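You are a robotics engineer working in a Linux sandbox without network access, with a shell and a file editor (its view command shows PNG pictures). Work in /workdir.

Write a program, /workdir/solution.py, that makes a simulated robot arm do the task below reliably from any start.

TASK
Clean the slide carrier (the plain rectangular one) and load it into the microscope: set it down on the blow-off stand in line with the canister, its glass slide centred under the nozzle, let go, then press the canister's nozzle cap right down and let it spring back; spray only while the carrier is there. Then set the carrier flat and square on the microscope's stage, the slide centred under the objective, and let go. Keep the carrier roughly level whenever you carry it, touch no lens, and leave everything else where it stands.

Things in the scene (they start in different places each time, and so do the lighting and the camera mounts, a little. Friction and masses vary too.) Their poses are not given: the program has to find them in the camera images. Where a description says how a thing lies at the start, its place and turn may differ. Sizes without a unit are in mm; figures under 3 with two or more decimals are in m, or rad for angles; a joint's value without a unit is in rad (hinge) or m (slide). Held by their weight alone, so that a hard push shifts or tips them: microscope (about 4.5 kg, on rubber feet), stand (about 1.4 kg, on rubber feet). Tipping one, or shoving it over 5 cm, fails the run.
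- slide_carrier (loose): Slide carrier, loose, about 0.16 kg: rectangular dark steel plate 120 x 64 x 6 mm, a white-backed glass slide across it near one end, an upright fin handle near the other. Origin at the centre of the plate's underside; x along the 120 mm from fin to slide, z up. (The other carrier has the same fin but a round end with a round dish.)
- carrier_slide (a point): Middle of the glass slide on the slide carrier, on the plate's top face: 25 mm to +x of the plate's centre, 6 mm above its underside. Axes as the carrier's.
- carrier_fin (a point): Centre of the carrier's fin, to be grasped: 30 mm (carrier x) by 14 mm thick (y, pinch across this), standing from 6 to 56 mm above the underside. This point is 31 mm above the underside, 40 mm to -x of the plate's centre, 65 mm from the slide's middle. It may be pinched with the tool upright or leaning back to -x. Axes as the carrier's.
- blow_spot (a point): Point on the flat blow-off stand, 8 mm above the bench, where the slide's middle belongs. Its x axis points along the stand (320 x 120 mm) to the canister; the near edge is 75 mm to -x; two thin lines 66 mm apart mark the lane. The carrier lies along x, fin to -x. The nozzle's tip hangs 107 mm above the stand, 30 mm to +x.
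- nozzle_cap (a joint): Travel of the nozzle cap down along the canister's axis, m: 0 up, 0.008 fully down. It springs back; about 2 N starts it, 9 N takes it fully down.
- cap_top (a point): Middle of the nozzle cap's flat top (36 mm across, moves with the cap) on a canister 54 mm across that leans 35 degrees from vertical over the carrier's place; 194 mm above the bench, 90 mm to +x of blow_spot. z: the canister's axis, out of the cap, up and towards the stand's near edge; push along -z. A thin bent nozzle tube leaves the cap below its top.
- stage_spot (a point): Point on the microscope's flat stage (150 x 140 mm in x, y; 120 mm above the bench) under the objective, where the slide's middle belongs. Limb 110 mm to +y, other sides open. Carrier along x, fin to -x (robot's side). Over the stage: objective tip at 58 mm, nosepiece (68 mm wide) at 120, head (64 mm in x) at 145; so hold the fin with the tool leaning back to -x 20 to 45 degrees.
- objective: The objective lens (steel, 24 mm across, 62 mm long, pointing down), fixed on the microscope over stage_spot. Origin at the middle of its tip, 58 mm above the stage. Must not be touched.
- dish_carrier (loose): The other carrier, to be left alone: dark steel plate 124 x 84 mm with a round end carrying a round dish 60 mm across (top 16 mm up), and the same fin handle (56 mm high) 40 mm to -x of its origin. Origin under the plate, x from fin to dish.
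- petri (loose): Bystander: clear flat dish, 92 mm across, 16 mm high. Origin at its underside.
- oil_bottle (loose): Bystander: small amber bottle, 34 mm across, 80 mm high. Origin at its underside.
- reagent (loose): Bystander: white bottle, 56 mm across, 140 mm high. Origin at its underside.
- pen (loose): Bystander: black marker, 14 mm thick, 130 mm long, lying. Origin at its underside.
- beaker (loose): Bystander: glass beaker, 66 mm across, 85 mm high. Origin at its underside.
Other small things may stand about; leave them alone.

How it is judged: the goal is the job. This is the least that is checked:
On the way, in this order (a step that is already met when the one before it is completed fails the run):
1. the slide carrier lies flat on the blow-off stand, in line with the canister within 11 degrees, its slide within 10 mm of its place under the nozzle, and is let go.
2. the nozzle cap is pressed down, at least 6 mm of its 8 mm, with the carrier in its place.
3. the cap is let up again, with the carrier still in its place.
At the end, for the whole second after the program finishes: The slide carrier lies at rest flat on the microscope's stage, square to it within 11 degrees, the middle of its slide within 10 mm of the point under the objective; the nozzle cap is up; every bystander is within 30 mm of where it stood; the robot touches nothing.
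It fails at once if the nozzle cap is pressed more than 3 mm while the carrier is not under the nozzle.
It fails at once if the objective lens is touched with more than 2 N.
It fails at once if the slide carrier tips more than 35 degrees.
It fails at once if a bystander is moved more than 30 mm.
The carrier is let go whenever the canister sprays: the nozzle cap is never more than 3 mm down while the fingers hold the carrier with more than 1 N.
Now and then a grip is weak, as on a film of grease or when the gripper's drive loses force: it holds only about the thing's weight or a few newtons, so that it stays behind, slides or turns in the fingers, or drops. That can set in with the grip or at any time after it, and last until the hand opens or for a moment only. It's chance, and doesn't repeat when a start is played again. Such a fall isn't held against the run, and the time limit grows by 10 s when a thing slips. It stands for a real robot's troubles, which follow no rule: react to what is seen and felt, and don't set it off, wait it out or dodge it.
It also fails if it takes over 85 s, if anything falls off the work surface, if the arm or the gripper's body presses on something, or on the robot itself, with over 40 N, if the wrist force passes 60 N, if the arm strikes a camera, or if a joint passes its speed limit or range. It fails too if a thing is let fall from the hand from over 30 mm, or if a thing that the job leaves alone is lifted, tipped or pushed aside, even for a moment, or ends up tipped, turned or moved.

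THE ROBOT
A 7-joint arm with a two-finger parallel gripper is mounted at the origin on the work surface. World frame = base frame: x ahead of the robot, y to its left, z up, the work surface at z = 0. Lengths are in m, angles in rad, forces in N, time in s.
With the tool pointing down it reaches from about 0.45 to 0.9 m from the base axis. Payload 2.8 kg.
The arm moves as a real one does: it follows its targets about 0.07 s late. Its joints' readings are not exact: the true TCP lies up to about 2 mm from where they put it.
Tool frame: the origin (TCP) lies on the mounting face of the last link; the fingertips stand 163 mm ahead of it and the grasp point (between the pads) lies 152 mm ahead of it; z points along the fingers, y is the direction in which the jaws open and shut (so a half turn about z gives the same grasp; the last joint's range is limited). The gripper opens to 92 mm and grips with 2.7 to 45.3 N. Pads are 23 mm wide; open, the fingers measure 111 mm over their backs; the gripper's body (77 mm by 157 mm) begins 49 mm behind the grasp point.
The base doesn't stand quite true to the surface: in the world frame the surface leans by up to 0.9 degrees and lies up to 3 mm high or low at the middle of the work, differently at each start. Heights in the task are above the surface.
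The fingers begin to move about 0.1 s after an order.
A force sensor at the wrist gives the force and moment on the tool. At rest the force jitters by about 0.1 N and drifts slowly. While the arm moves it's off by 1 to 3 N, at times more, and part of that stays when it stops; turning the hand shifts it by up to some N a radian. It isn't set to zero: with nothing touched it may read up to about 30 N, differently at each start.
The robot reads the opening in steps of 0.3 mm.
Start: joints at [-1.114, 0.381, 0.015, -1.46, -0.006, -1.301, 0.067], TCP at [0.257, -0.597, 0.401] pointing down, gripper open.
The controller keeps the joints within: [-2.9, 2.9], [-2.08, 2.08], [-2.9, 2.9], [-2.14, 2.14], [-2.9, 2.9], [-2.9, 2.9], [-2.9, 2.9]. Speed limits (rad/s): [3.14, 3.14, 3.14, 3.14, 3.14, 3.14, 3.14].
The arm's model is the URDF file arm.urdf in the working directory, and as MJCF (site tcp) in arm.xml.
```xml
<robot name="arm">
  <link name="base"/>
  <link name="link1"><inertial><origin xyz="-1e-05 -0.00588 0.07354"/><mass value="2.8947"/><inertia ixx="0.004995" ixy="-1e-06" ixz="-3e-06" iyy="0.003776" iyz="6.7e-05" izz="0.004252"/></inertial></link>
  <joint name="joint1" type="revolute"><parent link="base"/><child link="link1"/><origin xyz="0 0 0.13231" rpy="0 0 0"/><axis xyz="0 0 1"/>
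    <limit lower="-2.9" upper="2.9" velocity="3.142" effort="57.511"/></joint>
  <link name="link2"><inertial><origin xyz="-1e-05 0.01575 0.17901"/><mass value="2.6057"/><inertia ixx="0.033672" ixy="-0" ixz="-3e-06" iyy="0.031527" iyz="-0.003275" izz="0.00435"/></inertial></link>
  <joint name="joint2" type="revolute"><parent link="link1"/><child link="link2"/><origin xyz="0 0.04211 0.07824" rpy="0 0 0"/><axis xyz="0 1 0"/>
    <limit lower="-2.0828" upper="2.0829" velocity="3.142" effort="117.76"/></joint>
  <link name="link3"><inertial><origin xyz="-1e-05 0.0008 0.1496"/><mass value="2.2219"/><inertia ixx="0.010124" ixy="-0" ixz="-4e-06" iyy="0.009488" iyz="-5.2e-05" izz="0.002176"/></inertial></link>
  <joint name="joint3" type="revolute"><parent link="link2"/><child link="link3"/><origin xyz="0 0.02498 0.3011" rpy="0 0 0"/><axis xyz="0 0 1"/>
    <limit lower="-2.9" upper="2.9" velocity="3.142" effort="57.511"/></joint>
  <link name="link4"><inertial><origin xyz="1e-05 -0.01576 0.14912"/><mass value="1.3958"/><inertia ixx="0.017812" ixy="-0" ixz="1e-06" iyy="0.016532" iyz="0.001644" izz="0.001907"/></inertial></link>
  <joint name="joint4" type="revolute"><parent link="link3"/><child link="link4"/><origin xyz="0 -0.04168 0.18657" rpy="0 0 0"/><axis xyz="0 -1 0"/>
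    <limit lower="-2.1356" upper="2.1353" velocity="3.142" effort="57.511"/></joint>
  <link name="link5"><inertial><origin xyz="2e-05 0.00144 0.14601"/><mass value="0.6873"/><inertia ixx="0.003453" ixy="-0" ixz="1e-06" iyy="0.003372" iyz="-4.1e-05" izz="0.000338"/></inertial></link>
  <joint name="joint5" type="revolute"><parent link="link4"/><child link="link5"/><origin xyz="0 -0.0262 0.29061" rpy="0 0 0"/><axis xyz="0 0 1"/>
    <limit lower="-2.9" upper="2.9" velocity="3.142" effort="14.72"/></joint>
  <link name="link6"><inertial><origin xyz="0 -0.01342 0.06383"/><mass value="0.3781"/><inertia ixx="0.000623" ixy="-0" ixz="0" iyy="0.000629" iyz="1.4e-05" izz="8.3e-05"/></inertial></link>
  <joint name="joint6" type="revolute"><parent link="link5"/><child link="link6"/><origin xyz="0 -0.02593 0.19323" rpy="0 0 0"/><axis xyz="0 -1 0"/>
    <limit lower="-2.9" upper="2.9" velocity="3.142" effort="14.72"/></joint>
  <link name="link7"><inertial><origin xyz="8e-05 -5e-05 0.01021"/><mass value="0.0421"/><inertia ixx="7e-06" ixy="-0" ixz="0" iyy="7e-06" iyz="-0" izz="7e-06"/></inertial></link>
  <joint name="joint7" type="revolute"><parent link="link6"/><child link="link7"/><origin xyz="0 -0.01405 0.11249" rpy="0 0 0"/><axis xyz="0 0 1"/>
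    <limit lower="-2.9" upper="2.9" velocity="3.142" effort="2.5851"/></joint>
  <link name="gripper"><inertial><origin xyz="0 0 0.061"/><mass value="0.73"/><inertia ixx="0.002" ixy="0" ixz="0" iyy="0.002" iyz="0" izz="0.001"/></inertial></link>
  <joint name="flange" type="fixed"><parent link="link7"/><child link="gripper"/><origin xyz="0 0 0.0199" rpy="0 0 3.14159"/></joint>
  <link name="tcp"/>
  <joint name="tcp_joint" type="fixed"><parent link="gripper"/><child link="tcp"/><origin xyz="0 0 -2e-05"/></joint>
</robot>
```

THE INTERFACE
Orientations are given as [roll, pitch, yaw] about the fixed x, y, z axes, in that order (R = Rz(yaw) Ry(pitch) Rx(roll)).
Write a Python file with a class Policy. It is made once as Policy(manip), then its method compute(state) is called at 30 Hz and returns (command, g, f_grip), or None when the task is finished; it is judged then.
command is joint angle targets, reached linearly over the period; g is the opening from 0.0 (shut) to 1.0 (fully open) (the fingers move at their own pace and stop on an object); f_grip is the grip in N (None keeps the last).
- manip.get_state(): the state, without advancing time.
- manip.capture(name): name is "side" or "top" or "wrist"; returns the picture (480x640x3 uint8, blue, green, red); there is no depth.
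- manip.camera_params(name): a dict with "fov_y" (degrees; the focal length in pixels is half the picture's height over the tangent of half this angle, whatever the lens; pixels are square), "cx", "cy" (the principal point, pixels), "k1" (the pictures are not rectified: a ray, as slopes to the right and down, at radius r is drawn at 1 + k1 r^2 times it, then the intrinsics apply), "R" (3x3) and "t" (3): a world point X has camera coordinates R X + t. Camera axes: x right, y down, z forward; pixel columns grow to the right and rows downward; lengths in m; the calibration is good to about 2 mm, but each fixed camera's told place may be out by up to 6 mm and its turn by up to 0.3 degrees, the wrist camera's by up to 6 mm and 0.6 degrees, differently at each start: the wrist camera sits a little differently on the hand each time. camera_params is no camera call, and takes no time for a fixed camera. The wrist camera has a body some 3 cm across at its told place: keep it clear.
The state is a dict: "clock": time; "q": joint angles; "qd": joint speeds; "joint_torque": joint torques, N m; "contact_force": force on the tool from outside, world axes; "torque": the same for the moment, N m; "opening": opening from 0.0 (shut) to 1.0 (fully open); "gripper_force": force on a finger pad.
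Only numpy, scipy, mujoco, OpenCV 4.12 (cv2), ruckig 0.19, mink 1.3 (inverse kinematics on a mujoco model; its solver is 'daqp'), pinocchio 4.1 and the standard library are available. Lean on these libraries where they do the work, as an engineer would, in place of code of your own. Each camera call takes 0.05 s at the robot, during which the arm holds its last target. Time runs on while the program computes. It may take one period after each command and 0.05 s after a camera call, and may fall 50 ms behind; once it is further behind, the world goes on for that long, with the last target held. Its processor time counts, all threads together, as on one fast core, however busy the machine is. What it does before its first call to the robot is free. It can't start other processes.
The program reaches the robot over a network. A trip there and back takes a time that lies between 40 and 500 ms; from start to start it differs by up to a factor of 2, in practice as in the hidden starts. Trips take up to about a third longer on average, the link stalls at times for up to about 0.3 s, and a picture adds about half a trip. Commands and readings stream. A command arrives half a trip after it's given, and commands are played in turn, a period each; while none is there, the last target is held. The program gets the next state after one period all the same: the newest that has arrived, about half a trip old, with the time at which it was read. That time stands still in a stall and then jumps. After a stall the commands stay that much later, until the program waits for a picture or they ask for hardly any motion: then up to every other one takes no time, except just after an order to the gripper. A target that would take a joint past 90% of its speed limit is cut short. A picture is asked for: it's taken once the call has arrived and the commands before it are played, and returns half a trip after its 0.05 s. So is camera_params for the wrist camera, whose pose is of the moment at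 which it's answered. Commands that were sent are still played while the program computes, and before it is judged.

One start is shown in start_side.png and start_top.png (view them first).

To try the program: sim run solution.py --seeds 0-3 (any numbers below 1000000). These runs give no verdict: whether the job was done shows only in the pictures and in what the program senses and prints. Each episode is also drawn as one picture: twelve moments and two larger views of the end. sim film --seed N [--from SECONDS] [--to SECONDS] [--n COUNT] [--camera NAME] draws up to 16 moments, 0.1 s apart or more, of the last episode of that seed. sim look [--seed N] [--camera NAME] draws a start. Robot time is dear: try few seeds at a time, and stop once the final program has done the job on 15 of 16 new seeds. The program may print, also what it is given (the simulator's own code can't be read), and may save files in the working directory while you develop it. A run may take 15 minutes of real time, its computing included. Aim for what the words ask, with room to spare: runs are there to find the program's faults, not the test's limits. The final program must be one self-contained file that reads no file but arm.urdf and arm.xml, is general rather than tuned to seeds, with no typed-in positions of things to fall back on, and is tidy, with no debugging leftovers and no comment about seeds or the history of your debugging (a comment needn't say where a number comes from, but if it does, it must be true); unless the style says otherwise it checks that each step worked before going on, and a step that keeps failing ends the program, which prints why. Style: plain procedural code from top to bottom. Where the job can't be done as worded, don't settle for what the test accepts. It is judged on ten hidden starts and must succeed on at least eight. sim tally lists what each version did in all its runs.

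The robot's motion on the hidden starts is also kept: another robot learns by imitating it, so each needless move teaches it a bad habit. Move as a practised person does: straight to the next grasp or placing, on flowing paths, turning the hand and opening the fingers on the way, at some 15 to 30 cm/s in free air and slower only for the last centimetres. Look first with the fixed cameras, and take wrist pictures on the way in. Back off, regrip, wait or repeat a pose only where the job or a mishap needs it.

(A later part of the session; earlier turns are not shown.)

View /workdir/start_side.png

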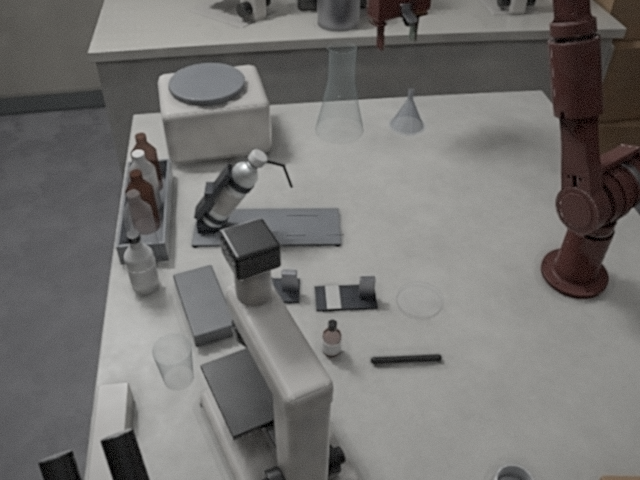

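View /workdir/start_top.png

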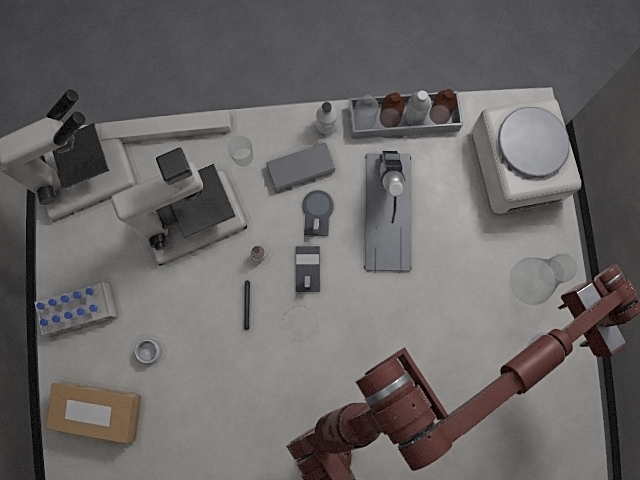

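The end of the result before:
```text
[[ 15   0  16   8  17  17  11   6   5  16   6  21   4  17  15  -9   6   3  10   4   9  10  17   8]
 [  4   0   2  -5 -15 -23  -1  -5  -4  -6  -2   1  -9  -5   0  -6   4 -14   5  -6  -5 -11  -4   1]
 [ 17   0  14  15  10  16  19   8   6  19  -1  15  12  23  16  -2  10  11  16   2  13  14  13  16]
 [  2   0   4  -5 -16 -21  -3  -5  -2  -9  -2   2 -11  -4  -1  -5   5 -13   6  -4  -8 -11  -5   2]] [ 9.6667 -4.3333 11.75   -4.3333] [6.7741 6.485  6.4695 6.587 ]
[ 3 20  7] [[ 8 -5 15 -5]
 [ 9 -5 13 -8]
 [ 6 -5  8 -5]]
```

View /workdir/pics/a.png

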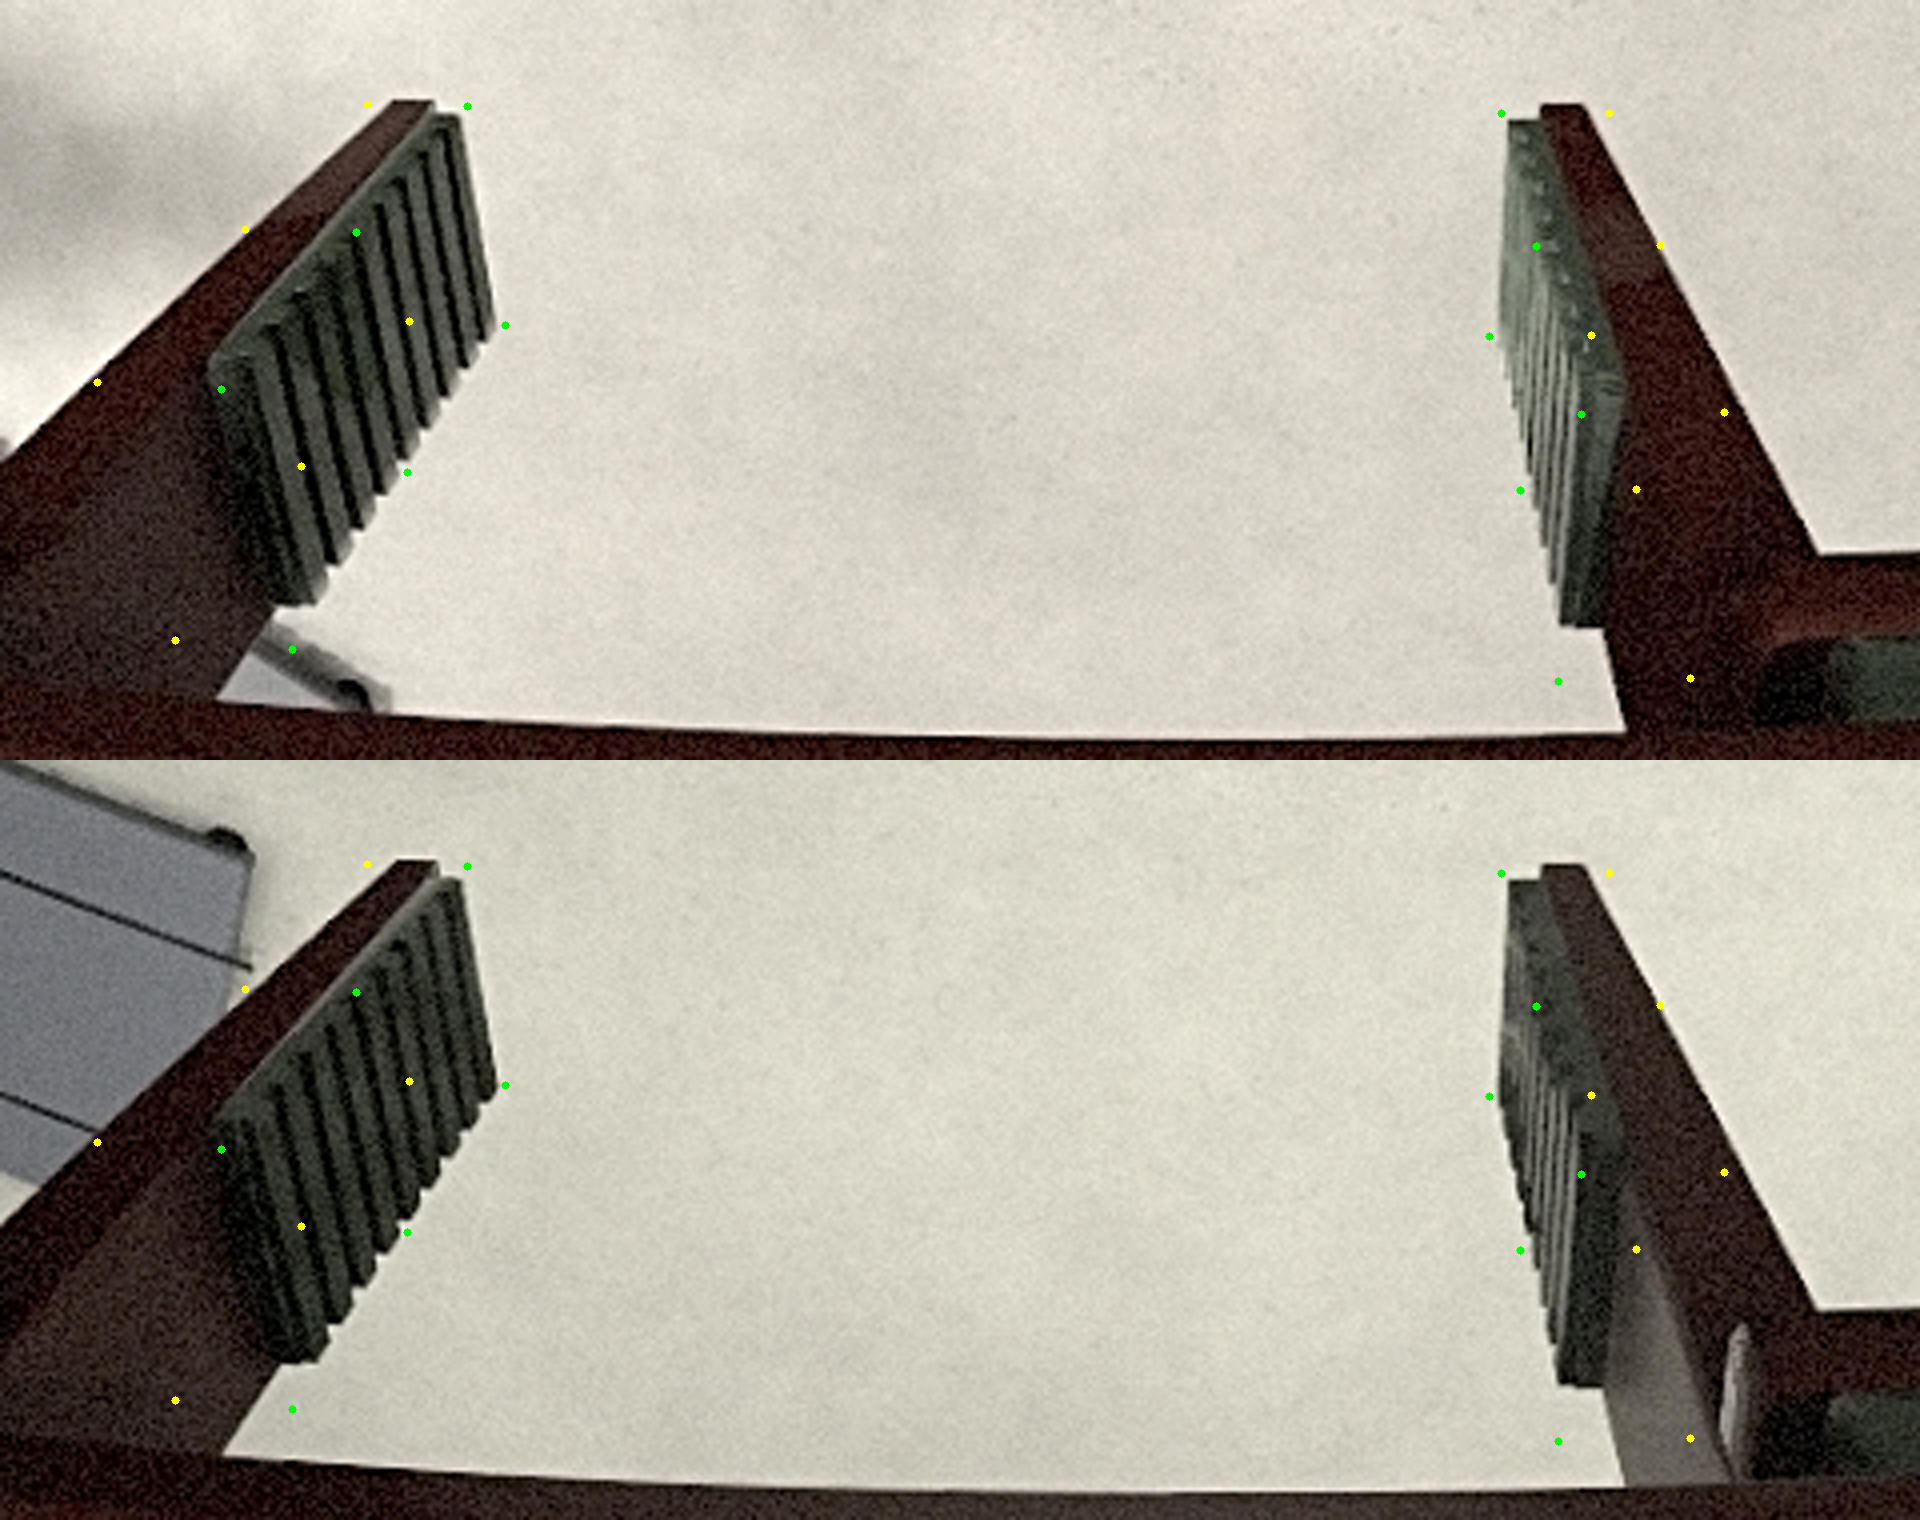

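```bash
cd /workdir; cat > dev/c2.py <<'E'
from u import *
d=load(0);p,R=fk(d['st']['q']);w=dict(d['wrist_p']);w['t']=w['R']@p+w['t'];w['R']=w['R']@R
f=240/np.tan(np.radians(w['fov_y'])/2)
def back(u,v,ax,val):
    u,v=u/4-.5,v/4-.5+290
    s=(np.array([u,v])-[w['cx'],w['cy']])/f;s0=s.copy()
    for _ in range(20): s=s0/(1+w['k1']*(s@s))
    o=-w['R'].T@w['t'];r=w['R'].T@[*s,1];return (o+r*(val-o[ax])/r[ax])*1000
for n,a in dict(Lout_tip=(392,100,0,.0125),Lout=(0,460,0,.0125),Ltip_in=(433,100,0,.0125),Rout_tip=(1585,104,0,.0125),Rout=(1818,554,0,.0125),Rtip_in=(1541,104,0,.0125),
 Lpad0=(460,115,2,.163),Lpad1=(495,325,2,.163),Rpad0=(1508,120,2,.163),Rpad1=(1499,325,2,.163),Lpadfar=(315,600,0,-.0115),Rpadfar=(1560,622,0,-.0115),rack=(1820,554,0,.0125),rack2=(2240,548,0,.0125),body=(1100,738,0,.0385),body2=(1100,738,2,.103),Lfar=(218,698,0,-.0125),Rfar=(1625,730,0,-.0125)).items(): print(n,back(*a))
E
python dev/c2.py; python -c "
import ruckig;print([x for x in dir(ruckig) if x[0]!='_'])"
```

```text
Lout_tip [ 12.5    -52.5007 161.9589]
Lout [ 12.5    -56.1159 109.6875]
Ltip_in [ 12.5    -48.7084 162.1187]
Rout_tip [ 12.5     53.2763 162.7925]
Rout [ 12.5     57.3977 104.8474]
Rtip_in [ 12.5     49.413  162.8325]
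Lpad0 [ 10.5987 -46.8529 163.    ]
Lpad1 [-11.5101 -47.0204 163.    ]
Rpad0 [ 10.8626  46.6191 163.    ]
Rpad1 [-10.2685  46.8625 163.    ]
Lpadfar [-11.5    -46.7244 125.3451]
Rpadfar [-11.5     47.0008 125.9447]
rack [ 12.5     57.5156 104.8421]
rack2 [ 12.5    83.    103.685]
body [38.5    19.6476 66.1112]
body2 [  0.662   15.4007 103.    ]
Lfar [-12.5    -49.9532 115.6388]
Rfar [-12.5     50.1866 116.2682]
Traceback (most recent call last):
  File "<string>", line 2, in <module>
    import ruckig;print([x for x in dir(ruckig) if x[0]!='_'])
    ^^^^^^^^^^^^^
ImportError: libstdc++.so.6: cannot open shared object file: No such file or directory
```

```bash
cd /workdir; python -c "
import numpy,ruckig;print([x for x in dir(ruckig) if x[0]!='_'])"; python -c "
import cv2,mujoco,numpy,ruckig;print([x for x in dir(ruckig) if x[0]!='_'])"
cat > solution.py <<'E'
"""Blow the slide carrier clean on the stand, then load it into the microscope.

Seeing: edge models of the things are searched for in the top picture and then fitted, picture
by picture, in one Kalman filter that also holds the errors of the cameras and of the bench.
Moving: a hand pose is [x, y, z, yaw, lean, spin, swing]: the grasp point, the heading, the lean
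back from upright, the turn about the fingers (0: camera in front, pi: behind), and how far the
elbow is swung out to the left (joint 2 minus joint 3), which lets the wrist come nearer the base.
Each step of the job is a generator that yields one command per period; job() runs them in order.
"""
from types import SimpleNamespace

import cv2
import mujoco
import numpy as np
import ruckig
from scipy.ndimage import gaussian_filter1d, map_coordinates, minimum_filter1d

cv2.setNumThreads(1)

# ---------------------------------------------------------------- sizes and settings (m, rad, N, s)

PERIOD = 1 / 30
X, Y, Z, YAW, LEAN, SPIN, SWING = range(7)

GRASP_AHEAD, TIPS_AHEAD, FULL_OPENING = 0.152, 0.163, 0.092
SHOULDER, WRIST_BEHIND = np.array([0, 0, 0.2106]), 0.2844
JOINT_LIMITS = np.array([2.85, 2.0, 2.85, 2.115, 2.85, 2.85, 2.86])

STAND_TOP, STAGE_TOP = 0.008, 0.120
PINCH = np.array([-0.037, 0, 0.045])                 # where the fin is held, from the carrier's origin
PINCH_FROM_SPOT = PINCH - [0.025, 0, 0]              # the same, from the point under the slide's middle
CAP = np.array([0.090, 0, 0.194 - STAND_TOP])        # from blow_spot
CAP_LEAN, CAP_TRAVEL, CAP_FORCE = np.radians(35), 0.008, 9.0

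UPRIGHT_LEANS = np.radians([5, 0, -5])
# (lean, spin) under the microscope's head: with the camera in front it takes more lean to clear it.
LOADING_HOLDS = [(np.radians(33), 0.0), (np.radians(21), np.pi)]
FAR_SWING, NEAR_SWING = 0.7, 1.85

SPEED, CREEP, JOINT_SPEED = 0.27, 0.010, 1.9
CARRY = 0.090                                        # the carrier's underside clears the low bystanders
OPEN, GRIP = 0.44, 30.0
ATTEMPTS = 4

model = mujoco.MjModel.from_xml_path("arm.xml")
data = mujoco.MjData(model)
robot = SimpleNamespace()                            # the link, the newest state, the last command
scene = SimpleNamespace()                            # the filter's estimate


class Failure(Exception):
    """The job cannot go on."""


class Mishap(Exception):
    """A step went wrong and may be tried again."""


# ---------------------------------------------------------------- frames and kinematics

def frame(x=0.0, y=0.0, z=0.0, rx=0.0, ry=0.0, rz=0.0):
    """The 4x4 transform with this shift and rotation vector."""
    T = np.eye(4)
    T[:3, :3] = cv2.Rodrigues(np.array([rx, ry, rz], float))[0]
    T[:3, 3] = x, y, z
    return T


def apply(T, points):
    return np.asarray(points) @ T[:3, :3].T + T[:3, 3]


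def heading(T):
    return np.arctan2(T[1, 0], T[0, 0])


def tool_frame(pose):
    return (frame(*pose[:3], rz=pose[YAW]) @ frame(ry=-pose[LEAN]) @ np.diag([1.0, -1, -1, 1])
            @ frame(z=-GRASP_AHEAD, rz=pose[SPIN]))


def forward(q):
    data.qpos[:] = q
    mujoco.mj_kinematics(model, data)
    T = np.eye(4)
    T[:3, :3], T[:3, 3] = data.site_xmat[0].reshape(3, 3), data.site_xpos[0]
    return T


def inverse(pose, q):
    """The joints for a hand pose by Newton's method from q, or None if it is out of reach."""
    goal, q = tool_frame(pose), q.copy()
    jacobian = np.zeros((7, 7))
    jacobian[6, 1:3] = 1, -1
    for _ in range(40):
        T = forward(q)
        turn = cv2.Rodrigues(goal[:3, :3] @ T[:3, :3].T)[0].ravel()
        error = np.r_[goal[:3, 3] - T[:3, 3], turn, pose[SWING] - q[1] + q[2]]
        if np.abs(error).max() < 2e-5:
            return q
        mujoco.mj_comPos(model, data)
        mujoco.mj_jacSite(model, data, jacobian[:3], jacobian[3:6], 0)
        step = np.linalg.solve(jacobian.T @ jacobian + 1e-7 * np.eye(7), jacobian.T @ error)
        q += step / max(1.0, np.abs(step).max() / 0.25)
    return None


def reachable(pose, margin=0.02):
    guess = [np.arctan2(pose[Y], pose[X]) + 0.5 * pose[SWING], 0.4 * pose[SWING], -0.6 * pose[SWING],
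             -1.9, 0.4 * pose[SWING], -1.0, pose[SPIN] - 0.5]
    q = inverse(pose, np.array(guess))
    return q is not None and bool(np.all(np.abs(q) <= JOINT_LIMITS - margin))


def hand_at(T, offset, lean, spin, swing):
    """The hand pose at an offset in frame T, heading along its x axis."""
    return np.r_[apply(T, offset), heading(T), lean, spin, swing]


def shifted(pose, ahead=0.0, left=0.0, up=0.0):
    return np.r_[apply(frame(*pose[:3], rz=pose[YAW]), [ahead, left, up]), pose[3:]]


def backed_off(pose, distance):
    """The pose drawn back along the fingers."""
    return shifted(pose, ahead=-distance * np.sin(pose[LEAN]), up=distance * np.cos(pose[LEAN]))


def least_swing(pose, most):
    """The pose with its elbow swung out as much further as it takes to reach it, or None."""
    for swing in np.arange(pose[SWING], most + 1e-6, 0.115):
        if reachable(np.r_[pose[:SWING], swing]):
            return np.r_[pose[:SWING], swing]
    return None


# ---------------------------------------------------------------- edge models

def edge(a, b, step, side=0.0):
    """Rows [point, direction, side] along an edge that is darker on its left, seen from above.
    side is the depth of the wall below the edge, whose foot is the outline where the wall shows."""
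    a, b = np.array(a, float), np.array(b, float)
    length = np.linalg.norm(b - a)
    count = max(2, round(length / step))
    return [np.r_[a + (b - a) * (i + 0.5) / count, (b - a) / length, side] for i in range(count)]


def rectangle(x0, x1, y0, y1, z, step, side=0.0):
    """The outline of a dark rectangle; with y0 > y1, of a bright one."""
    corners = [(x0, y0, z), (x1, y0, z), (x1, y1, z), (x0, y1, z)]
    return [row for i in range(4) for row in edge(corners[i - 1], corners[i], step, side)]


# Each thing's frame: the carrier's at PINCH, the stand's at blow_spot, the microscope's at
# stage_spot, the fingers' (fully open) is the tool's.
EDGES = {
    "carrier": np.array(rectangle(-0.060, 0.060, -0.032, 0.032, 0.006, 0.006, side=0.006)
                        + rectangle(0.012, 0.038, 0.031, -0.031, 0.006, 0.004)) - np.r_[PINCH, 0, 0, 0, 0],
    "stand": np.array(rectangle(-0.075, 0.245, -0.060, 0.060, 0.0, 0.005, side=0.005)),
    "scope": np.array(rectangle(-0.075, 0.075, -0.070, 0.070, 0.0, 0.005, side=0.010)
                      + rectangle(-0.030, 0.030, -0.030, 0.030, 0.282, 0.006, side=0.030)),
    "fingers": np.array(edge((0.0125, -0.0557, 0.120), (0.0125, -0.0530, 0.161), 0.003)
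                        + edge((0.0125, -0.0525, 0.1625), (0.0125, -0.0495, 0.1625), 0.0006)
                        + edge((0.009, -0.0468, 0.163), (-0.009, -0.0468, 0.163), 0.003)
                        + edge((-0.009, 0.0468, 0.163), (0.009, 0.0468, 0.163), 0.003)
                        + edge((0.0125, 0.0495, 0.1625), (0.0125, 0.0525, 0.1625), 0.0006)
                        + edge((0.0125, 0.0530, 0.161), (0.0125, 0.0565, 0.108), 0.003)
                        + edge((0.0125, 0.061, 0.1045), (0.0125, 0.079, 0.1040), 0.003)),
}

# Boxes (low corner, high corner) that hide edges behind them.
BLOCKS = {
    "carrier": [((-0.021, -0.010, -0.038), (0.015, 0.010, 0.014))],
    "stand": [((0.025, -0.005, 0.100), (0.080, 0.005, 0.180)), ((0.070, -0.030, 0.090), (0.160, 0.030, 0.200)),
              ((0.120, -0.036, 0.002), (0.250, 0.036, 0.160))],
    "scope": [((-0.036, -0.039, 0.115), (0.036, 0.170, 0.200)), ((-0.036, 0.066, -0.020), (0.036, 0.170, 0.150)),
              ((-0.015, -0.015, 0.055), (0.015, 0.015, 0.120))],
}
CARRIER_PLATE = ((-0.027, -0.036, -0.0445), (0.101, 0.036, -0.037))
SCOPE_TOP = ((-0.034, -0.034, 0.200), (0.034, 0.034, 0.290))


# ---------------------------------------------------------------- seeing

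PARTS = {name: slice(6 * i, 6 * i + 6) for i, name in
         enumerate(["top", "side", "wrist", "arm", "bench", "stand", "scope", "carrier"])}


def believe(part, values, spread):
    """Forget what was known of a part's pose and start again from these values."""
    span = PARTS[part]
    scene.x[span] = values
    scene.cov[span, :] = scene.cov[:, span] = 0
    scene.cov[span, span] = np.diag(np.square(spread))


def start_scene():
    scene.x, scene.cov = np.zeros(6 * len(PARTS)), np.eye(6 * len(PARTS))
    scene.middle, scene.hold = np.zeros(3), None
    for camera, turn in (("top", 0.003), ("side", 0.003), ("wrist", 0.005)):
        believe(camera, 0, [0.0035] * 3 + [turn] * 3)
    believe("bench", 0, [1e-5, 1e-5, 0.002, 0.008, 0.008, 1e-5])
    scene.lens = {camera: robot.link.camera_params(camera) for camera in ("top", "side", "wrist")}
    scene.told = {}
    for camera, lens in scene.lens.items():
        scene.told[camera] = np.eye(4)
        scene.told[camera][:3] = np.c_[lens["R"], lens["t"]]
    scene.told["wrist"] = scene.told["wrist"] @ forward(robot.link.get_state()["q"])


def photograph(camera):
    image = robot.link.capture(camera)
    robot.state = robot.link.get_state()
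    grey = cv2.cvtColor(image, cv2.COLOR_BGR2GRAY).astype(np.float32)
    believe("arm", 0, [0.0007] * 3 + [0.0012] * 3)
    return SimpleNamespace(camera=camera, grey=np.log(cv2.GaussianBlur(grey, (0, 0), 0.9) + 20),
                           tool=forward(robot.state["q"]), opening=robot.state["opening"])


def where(thing, x=None, view=None):
    """A thing's frame in the world. A held carrier's values are relative to its ideal place in the hand."""
    x = scene.x if x is None else x
    if thing == "fingers":
        return view.tool @ frame(*x[PARTS["arm"]])
    if thing == "bench":
        return frame(*scene.middle) @ frame(*x[PARTS["bench"]]) @ frame(*-scene.middle)
    if thing == "carrier" and scene.hold is not None:
        return where("fingers", x, view) @ scene.hold @ frame(*x[PARTS[thing]])
    return where("bench", x) @ frame(*x[PARTS[thing]])


def world_to_camera(view, x):
    T = frame(*x[PARTS[view.camera]]) @ scene.told[view.camera]
    return T @ np.linalg.inv(where("fingers", x, view)) if view.camera == "wrist" else T


def project(view, points):
    """Pixels of points in camera coordinates; points far outside the view go far outside the picture."""
    lens = scene.lens[view.camera]
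    slopes = points[..., :2] / np.maximum(points[..., 2:], 1e-3)
    radius2 = np.minimum(np.sum(slopes ** 2, -1, keepdims=True), 1.0)
    focal = view.grey.shape[0] / 2 / np.tan(np.radians(lens["fov_y"]) / 2)
    return slopes * (1 + lens["k1"] * radius2) * focal + [lens["cx"], lens["cy"]]


def search(view, thing, around, span, turns, cell):
    """Best (score from 0 to 1, frame) for a thing slid up to span and turned in the plane of a frame."""
    rows = EDGES[thing]
    half = int(np.linalg.norm(rows[:, :2], axis=1).max() / cell) + 1
    reach = int(span / cell)
    axis = np.arange(-reach - half, reach + half + 1) * cell
    to_camera = world_to_camera(view, scene.x) @ around
    levels = []
    for z in np.unique(rows[:, 2]):
        grid = np.stack([*np.meshgrid(axis, axis), np.full((len(axis),) * 2, z)], -1)
        pixels = project(view, apply(to_camera, grid)).astype(np.float32)
        flat = cv2.remap(view.grey, pixels, None, cv2.INTER_LINEAR, borderMode=cv2.BORDER_REPLICATE)
        flat = cv2.GaussianBlur(flat, (0, 0), 1.0)
        slope = np.dstack([cv2.Sobel(flat, -1, 1, 0), cv2.Sobel(flat, -1, 0, 1)])
        levels.append((slope / (np.linalg.norm(slope, axis=2, keepdims=True) + 0.2), rows[rows[:, 2] == z]))
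    best = (-1.0, None)
    for turn in turns:
        spun, score = frame(rz=turn), 0.0
        for slope, level in levels:
            cells = np.rint(apply(spun, level[:, :3])[:, :2] / cell).astype(int) + half
            along = apply(spun, level[:, 3:6])
            (left, low), (right, high) = cells.min(0), cells.max(0) + 1
            pattern = np.zeros((high - low, right - left, 2), np.float32)
            np.add.at(pattern, (cells[:, 1] - low, cells[:, 0] - left), np.c_[along[:, 1], -along[:, 0]])
            score += cv2.matchTemplate(slope[low:high + 2 * reach, left:right + 2 * reach], pattern, cv2.TM_CCORR)
        _, peak, _, (i, j) = cv2.minMaxLoc(score)
        if peak / len(rows) > best[0]:
            best = peak / len(rows), around @ frame((i - reach) * cell, (j - reach) * cell, rz=turn)
    return best


def hidden(view, thing, x, eye, points):
    """Which world points of a thing lie behind a block or the hand, seen from the eye."""
    blocks = [(where(owner, x, view), box) for owner, boxes in BLOCKS.items() for box in boxes]
    if thing != "carrier":
        blocks.append((where("carrier", x, view), CARRIER_PLATE))
    jaw = view.opening * FULL_OPENING / 2
    blocks += [(view.tool, box) for box in (
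        ((-0.015, jaw - 0.002, 0.100), (0.015, jaw + 0.013, 0.166)),
        ((-0.015, -jaw - 0.013, 0.100), (0.015, -jaw + 0.002, 0.166)),
        ((-0.015, -0.085, 0.060), (0.015, 0.085, 0.107)), ((-0.041, -0.080, -0.150), (0.041, 0.080, 0.068)))]
    behind = np.zeros(len(points), bool)
    for T, box in blocks + [(where("scope", x), SCOPE_TOP)]:
        to_block = np.linalg.inv(T)
        start, ends = apply(to_block, eye), apply(to_block, points)
        cuts = (np.array(box)[:, None] - start) / (ends - start + 1e-12)
        enter, leave = cuts.min(0).max(1), cuts.max(0).min(1)
        through = (enter < leave) & (enter < 1) & (leave > 0)
        behind |= through & (leave < 1) if box is SCOPE_TOP else through
    return behind


def match_edges(view, thing, x, reach):
    """Model points, edge normals and the pixels within reach where the picture shows those edges."""
    rows, T, to_camera = EDGES[thing], where(thing, x, view), world_to_camera(view, x)
    eye = np.linalg.inv(to_camera)[:3, 3]
    points, along = rows[:, :3].copy(), rows[:, 3:6]
    wall_shows = np.cross(along, apply(np.linalg.inv(T), eye) - points)[:, 2] < 0
    points[:, 2] -= rows[:, 6] * wall_shows
    pixels = project(view, apply(to_camera @ T, points))
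    tangents = project(view, apply(to_camera @ T, points + 1e-4 * along)) - pixels
    tangents /= np.linalg.norm(tangents, axis=1, keepdims=True)
    normals = np.c_[-tangents[:, 1], tangents[:, 0]]
    seen = np.all((pixels > 6) & (pixels < np.array(view.grey.shape[::-1]) - 7), 1)
    if thing != "fingers":
        seen &= ~hidden(view, thing, x, eye, apply(T, points))
    offsets = np.arange(-reach - 1, reach + 1.1, 0.5)
    probes = (pixels[:, None, None] + offsets[:, None, None] * normals[:, None, None]
              + np.array([-1.5, 0, 1.5])[:, None] * tangents[:, None, None])
    profile = map_coordinates(view.grey, [probes[..., 1], probes[..., 0]], order=1, mode="nearest").mean(2)
    rise = (profile[:, 4:] - profile[:, :-4]) / 2
    peak = rise.argmax(1)
    inner = np.clip(peak, 1, rise.shape[1] - 2)
    before, top, after = (rise[np.arange(len(rise)), inner + k] for k in (-1, 0, 1))
    shift = offsets[inner + 2] + 0.25 * (before - after) / np.minimum(before - 2 * top + after, -1e-6)
    good = seen & (peak == inner) & (top > 0.025)
    return points[good], normals[good], (pixels + shift[:, None] * normals)[good], seen.sum()


def fit(view, things, reaches, start=None):
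    """Update the filter with a picture. Returns each thing's share of visible edge that fits."""
    x = scene.x.copy() if start is None else start.copy()
    prior = np.linalg.inv(scene.cov)
    parts = [view.camera, "bench", "arm"] + [thing for thing in things if thing in PARTS]
    free = np.concatenate([np.r_[PARTS[part]] for part in parts])
    for reach in reaches:
        matches = {thing: match_edges(view, thing, x, reach) for thing in things}

        def misses(x):
            to_camera = world_to_camera(view, x)
            return [np.sum((project(view, apply(to_camera @ where(thing, x, view), points)) - found) * normals, 1)
                    for thing, (points, normals, found, _) in matches.items()]

        miss = np.concatenate(misses(x))
        jacobian = np.zeros((len(miss), len(x)))
        for i in free:
            jacobian[:, i] = (np.concatenate(misses(x + 1e-6 * np.eye(len(x))[i])) - miss) / 1e-6
        step = np.zeros(len(x))
        for tolerance in np.geomspace(reach, 0.6, 6):
            weights = 1 / (1 + ((miss + jacobian @ step) / tolerance) ** 2) / 1.5 ** 2
            information = prior + jacobian.T * weights @ jacobian
            step = np.linalg.solve(information, prior @ (scene.x - x) - jacobian.T @ (weights * miss))
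        x += step
    scene.x, scene.cov = x, np.linalg.inv(information)
    return {thing: np.sum(np.abs(miss) < 1.5) / max(matches[thing][3], 10) for thing, miss in zip(things, misses(x))}


def calibrate_wrist():
    """Find how the wrist camera sits on the hand from the outline of the open fingers."""
    if fit(photograph("wrist"), ["fingers"], (24, 10, 4, 2))["fingers"] < 0.5:
        raise Failure("the wrist camera does not show the fingers where they should be")


def survey():
    """Find the stand, the microscope and the carrier in the top picture."""
    view = photograph("top")
    for thing, height, turn, least in (("stand", STAND_TOP, 48, 0.4), ("scope", STAGE_TOP, 48, 0.4),
                                       ("carrier", PINCH[2], 76, 0.55)):
        score, T = search(view, thing, frame(0.5, 0, height), 0.5, np.radians(np.arange(-turn, turn + 1, 4)), 0.004)
        if score < least:
            raise Failure(f"cannot find the {thing} in the top picture")
        believe(thing, [*T[:3, 3], 0, 0, heading(T)], [0.03, 0.03, 2e-4, 1e-3, 1e-3, 0.1])
        scene.middle += np.r_[T[:2, 3], 0] / 3
    fit(view, ["stand", "scope", "carrier"], (3, 2, 2))
E
cat > dev/t1.py <<'E'
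import sys,time;sys.path.insert(0,'/workdir')
from u import *
import solution as S
class L:
    def __init__(s,d): s.d=d
    def capture(s,c): return s.d[c]
    def camera_params(s,c): return s.d[c+'_p']
    def get_state(s): return s.d['st']
def draw(view,im,things,k=3,reach=2):
    o=cv2.resize(np.clip(im*1.3,0,255).astype(np.uint8),None,fx=k,fy=k,interpolation=cv2.INTER_CUBIC)
    for t in things:
        p,n,f,_=S.match_edges(view,t,S.scene.x,reach)
        T=S.world_to_camera(view,S.scene.x)@S.where(t,None,view)
        for a in S.project(view,S.apply(T,S.EDGES[t][:,:3])): cv2.circle(o,tuple(np.rint((a+.5)*k-.5).astype(int).tolist()),1,(255,0,0),-1)
        for a,b in zip(S.project(view,S.apply(T,p)),f):
            cv2.circle(o,tuple(np.rint((a+.5)*k-.5).astype(int).tolist()),2,(0,255,0) if np.linalg.norm(a-b)<1 else (0,0,255),-1)
    return o
if __name__=='__main__':
    os_,of=S.search,S.fit;log=[]
    S.search=lambda *a:(r:=os_(*a),log.append(round(r[0],2)))[0]
    S.fit=lambda *a:(r:=of(*a),log.extend(np.round(list(r.values()),2).tolist()))[0]
    W=[];ims=[]
    for i in range(24):
        d=load(i);S.robot.link=L(d);log.clear();t=time.process_time();S.start_scene()
        try: S.calibrate_wrist()
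        except S.Failure as e: print(e)
        t1=time.process_time();S.survey();W.append(S.scene.x[S.PARTS['wrist']].copy())
        print(i,log,W[-1],*[S.scene.x[S.PARTS[p]][[0,1,5]].round(3) for p in('carrier','stand','scope')],round(t1-t,2),round(time.process_time()-t1,2))
        if i in(3,21): ims.append(np.hstack([draw(S.photograph('top'),d['top'],['stand','scope','carrier'])[450:1050,300:1500],draw(S.photograph('wrist'),d['wrist'],['fingers'],1.5)[120:,:]]))
    print(np.mean(W,0),np.std(W,0));cv2.imwrite('pics/a.png',np.vstack(ims))
E
python dev/t1.py
```

View /workdir/pics/a.png

```text
['Bound', 'BrakeProfile', 'Continuous', 'ControlInterface', 'Discrete', 'DurationDiscretization', 'Error', 'ErrorExecutionTimeCalculation', 'ErrorInvalidInput', 'ErrorPositionalLimits', 'ErrorSynchronizationCalculation', 'Finished', 'InputParameter', 'No', 'OutputParameter', 'Phase', 'Position', 'Profile', 'Result', 'Ruckig', 'RuckigError', 'Synchronization', 'Time', 'TimeIfNecessary', 'Trajectory', 'Velocity', 'Working']
['Bound', 'BrakeProfile', 'Continuous', 'ControlInterface', 'Discrete', 'DurationDiscretization', 'Error', 'ErrorExecutionTimeCalculation', 'ErrorInvalidInput', 'ErrorPositionalLimits', 'ErrorSynchronizationCalculation', 'Finished', 'InputParameter', 'No', 'OutputParameter', 'Phase', 'Position', 'Profile', 'Result', 'Ruckig', 'RuckigError', 'Synchronization', 'Time', 'TimeIfNecessary', 'Trajectory', 'Velocity', 'Working']
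the wrist camera does not show the fingers where they should be
0 [0.48, 0.56, 0.67, 0.72, 0.69, 0.94, 0.96] [-0.0015  0.0074  0.0052 -0.0006 -0.0006 -0.0027] [ 0.623  0.005 -0.138] [ 0.442 -0.377 -0.063] [ 0.552  0.232 -0.046] 0.02 1.18
the wrist camera does not show the fingers where they should be
1 [0.32, 0.76, 0.65, 0.7, 1.0, 0.89, 0.98] [-0.0024  0.0071  0.0019 -0.0023 -0.0017 -0.0023] [ 0.545 -0.118  0.105] [ 0.439 -0.232 -0.185] [0.496 0.239 0.471] 0.01 1.19
2 [0.5, 0.69, 0.75, 0.73, 0.7, 0.86, 0.96] [-0.0021  0.0074  0.0037 -0.0045 -0.0022 -0.0022] [ 0.567 -0.091 -0.383] [ 0.464 -0.324 -0.33 ] [ 0.469  0.181 -0.006] 0.02 1.32
the wrist camera does not show the fingers where they should be
3 [0.33, 0.68, 0.65, 0.73, 0.72, 0.96, 0.95] [-0.0025  0.0047  0.0094 -0.0018 -0.0012 -0.0037] [ 0.643 -0.091  0.003] [ 0.426 -0.186 -0.299] [0.55  0.264 0.28 ] 0.01 1.06
the wrist camera does not show the fingers where they should be
4 [0.45, 0.68, 0.66, 0.71, 0.96, 0.94, 0.98] [-0.0026  0.0074  0.0015 -0.0015  0.      0.0005] [0.471 0.106 0.152] [ 0.426 -0.331 -0.274] [ 0.59   0.308 -0.011] 0.01 1.09
the wrist camera does not show the fingers where they should be
5 [0.4, 0.79, 0.66, 0.72, 0.99, 0.87, 1.0] [-0.0005  0.0041 -0.0012  0.001   0.0013  0.003 ] [ 0.534  0.147 -0.3  ] [ 0.471 -0.164 -0.332] [0.596 0.332 0.109] 0.01 1.21
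the wrist camera does not show the fingers where they should be
6 [0.33, 0.73, 0.65, 0.7, 1.0, 0.92, 0.99] [-0.0007  0.0061  0.0078 -0.0017 -0.0008 -0.0046] [ 0.624 -0.098  0.256] [ 0.483 -0.25  -0.215] [0.52  0.284 0.155] 0.01 1.25
the wrist camera does not show the fingers where they should be
7 [0.47, 0.75, 0.66, 0.7, 0.99, 0.89, 0.99] [-0.0005  0.0039  0.0033 -0.0023 -0.0012 -0.0022] [ 0.488  0.081 -0.114] [ 0.476 -0.156 -0.017] [0.537 0.239 0.079] 0.01 1.05
the wrist camera does not show the fingers where they should be
8 [0.38, 0.79, 0.65, 0.7, 1.0, 0.98, 0.95] [-0.0017  0.0051  0.0068 -0.0007 -0.001  -0.0026] [ 0.634 -0.081 -0.336] [ 0.486 -0.247 -0.206] [0.587 0.32  0.381] 0.01 1.09
the wrist camera does not show the fingers where they should be
9 [0.37, 0.72, 0.69, 0.73, 0.78, 0.96, 0.98] [ 0.0001  0.0066  0.004  -0.002  -0.0003 -0.0022] [ 0.677 -0.011 -0.671] [ 0.476 -0.214  0.023] [0.492 0.222 0.375] 0.01 1.06
the wrist camera does not show the fingers where they should be
10 [0.47, 0.73, 0.67, 0.7, 1.0, 0.95, 0.98] [-0.0024  0.0069  0.0067 -0.002  -0.0017 -0.0025] [ 0.49   0.032 -0.374] [ 0.503 -0.227 -0.017] [0.497 0.284 0.024] 0.01 1.07
the wrist camera does not show the fingers where they should be
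11 [0.43, 0.75, 0.74, 0.71, 1.0, 0.91, 1.0] [-0.0016  0.0077  0.0062 -0.0037 -0.0014 -0.0048] [0.502 0.017 0.246] [ 0.399 -0.268 -0.296] [ 0.435  0.28  -0.031] 0.02 1.17
the wrist camera does not show the fingers where they should be
12 [0.3, 0.58, 0.66, 0.71, 0.57, 0.93, 0.94] [-0.0026  0.0032  0.0077 -0.0009 -0.0009 -0.0021] [0.502 0.036 0.306] [ 0.465 -0.166 -0.307] [0.5   0.268 0.044] 0.03 1.47
the wrist camera does not show the fingers where they should be
13 [0.4, 0.69, 0.56, 0.68, 0.74, 0.81, 0.99] [-0.0013  0.0083  0.0075 -0.0019  0.0003 -0.0014] [0.607 0.12  0.332] [ 0.449 -0.227 -0.354] [0.487 0.306 0.089] 0.01 1.09
the wrist camera does not show the fingers where they should be
14 [0.28, 0.74, 0.68, 0.7, 0.97, 1.0, 0.99] [-0.0025  0.008   0.0126 -0.0025 -0.0002 -0.0032] [ 0.596  0.1   -0.3  ] [ 0.418 -0.34  -0.056] [0.609 0.296 0.429] 0.01 1.1
the wrist camera does not show the fingers where they should be
15 [0.28, 0.55, 0.63, 0.67, 0.98, 0.99, 0.97] [-0.0042  0.0025  0.0035 -0.0001 -0.0013 -0.0009] [0.465 0.133 0.699] [ 0.453 -0.342 -0.201] [ 0.592  0.339 -0.024] 0.01 1.13
the wrist camera does not show the fingers where they should be
16 [0.28, 0.66, 0.69, 0.74, 0.83, 0.95, 0.94] [-0.0031  0.0084  0.0077 -0.0026 -0.0011 -0.0023] [0.473 0.063 0.479] [ 0.452 -0.326 -0.006] [0.616 0.263 0.139] 0.01 1.45
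the wrist camera does not show the fingers where they should be
17 [0.35, 0.66, 0.63, 0.7, 0.91, 0.91, 1.0] [-0.0052  0.0028  0.0089 -0.0001 -0.0009 -0.002 ] [ 0.507 -0.043  0.25 ] [ 0.492 -0.197 -0.099] [0.604 0.296 0.156] 0.02 1.31
the wrist camera does not show the fingers where they should be
18 [0.37, 0.74, 0.69, 0.71, 0.99, 0.88, 0.97] [-0.0018  0.0093  0.007  -0.0012  0.0002 -0.0024] [ 0.538 -0.08   0.056] [ 0.469 -0.331 -0.113] [ 0.526  0.258 -0.005] 0.02 1.52
the wrist camera does not show the fingers where they should be
19 [0.35, 0.67, 0.64, 0.69, 0.98, 0.93, 0.95] [-0.0022  0.004   0.006  -0.0013 -0.     -0.002 ] [ 0.487 -0.04  -0.311] [ 0.498 -0.329 -0.133] [ 0.566  0.26  -0.012] 0.01 1.41
the wrist camera does not show the fingers where they should be
20 [0.37, 0.65, 0.67, 0.71, 1.0, 0.91, 0.97] [-0.0024  0.0065  0.0033 -0.0019 -0.0014 -0.0037] [ 0.603 -0.145 -0.534] [ 0.48  -0.353  0.05 ] [0.468 0.293 0.236] 0.01 1.36
21 [0.5, 0.71, 0.62, 0.69, 0.94, 0.95, 0.95] [-0.0027  0.004   0.0059 -0.0035 -0.0035 -0.0054] [ 0.558 -0.134 -0.296] [ 0.522 -0.29  -0.297] [0.642 0.21  0.   ] 0.02 1.38
the wrist camera does not show the fingers where they should be
22 [0.35, 0.66, 0.66, 0.71, 0.86, 0.92, 0.94] [-0.0011  0.007   0.0076 -0.0042 -0.0019 -0.004 ] [ 0.466 -0.054 -0.432] [ 0.495 -0.241  0.004] [0.556 0.282 0.309] 0.01 1.15
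the wrist camera does not show the fingers where they should be
23 [0.32, 0.65, 0.66, 0.67, 0.97, 0.93, 0.98] [-0.0027  0.008   0.0072 -0.0018 -0.0004 -0.0018] [ 0.459 -0.095 -0.353] [ 0.437 -0.341 -0.259] [0.546 0.286 0.009] 0.03 1.09
[-0.0021  0.0061  0.0058 -0.0018 -0.0009 -0.0024] [0.0011 0.0019 0.0029 0.0013 0.001  0.0017]
```

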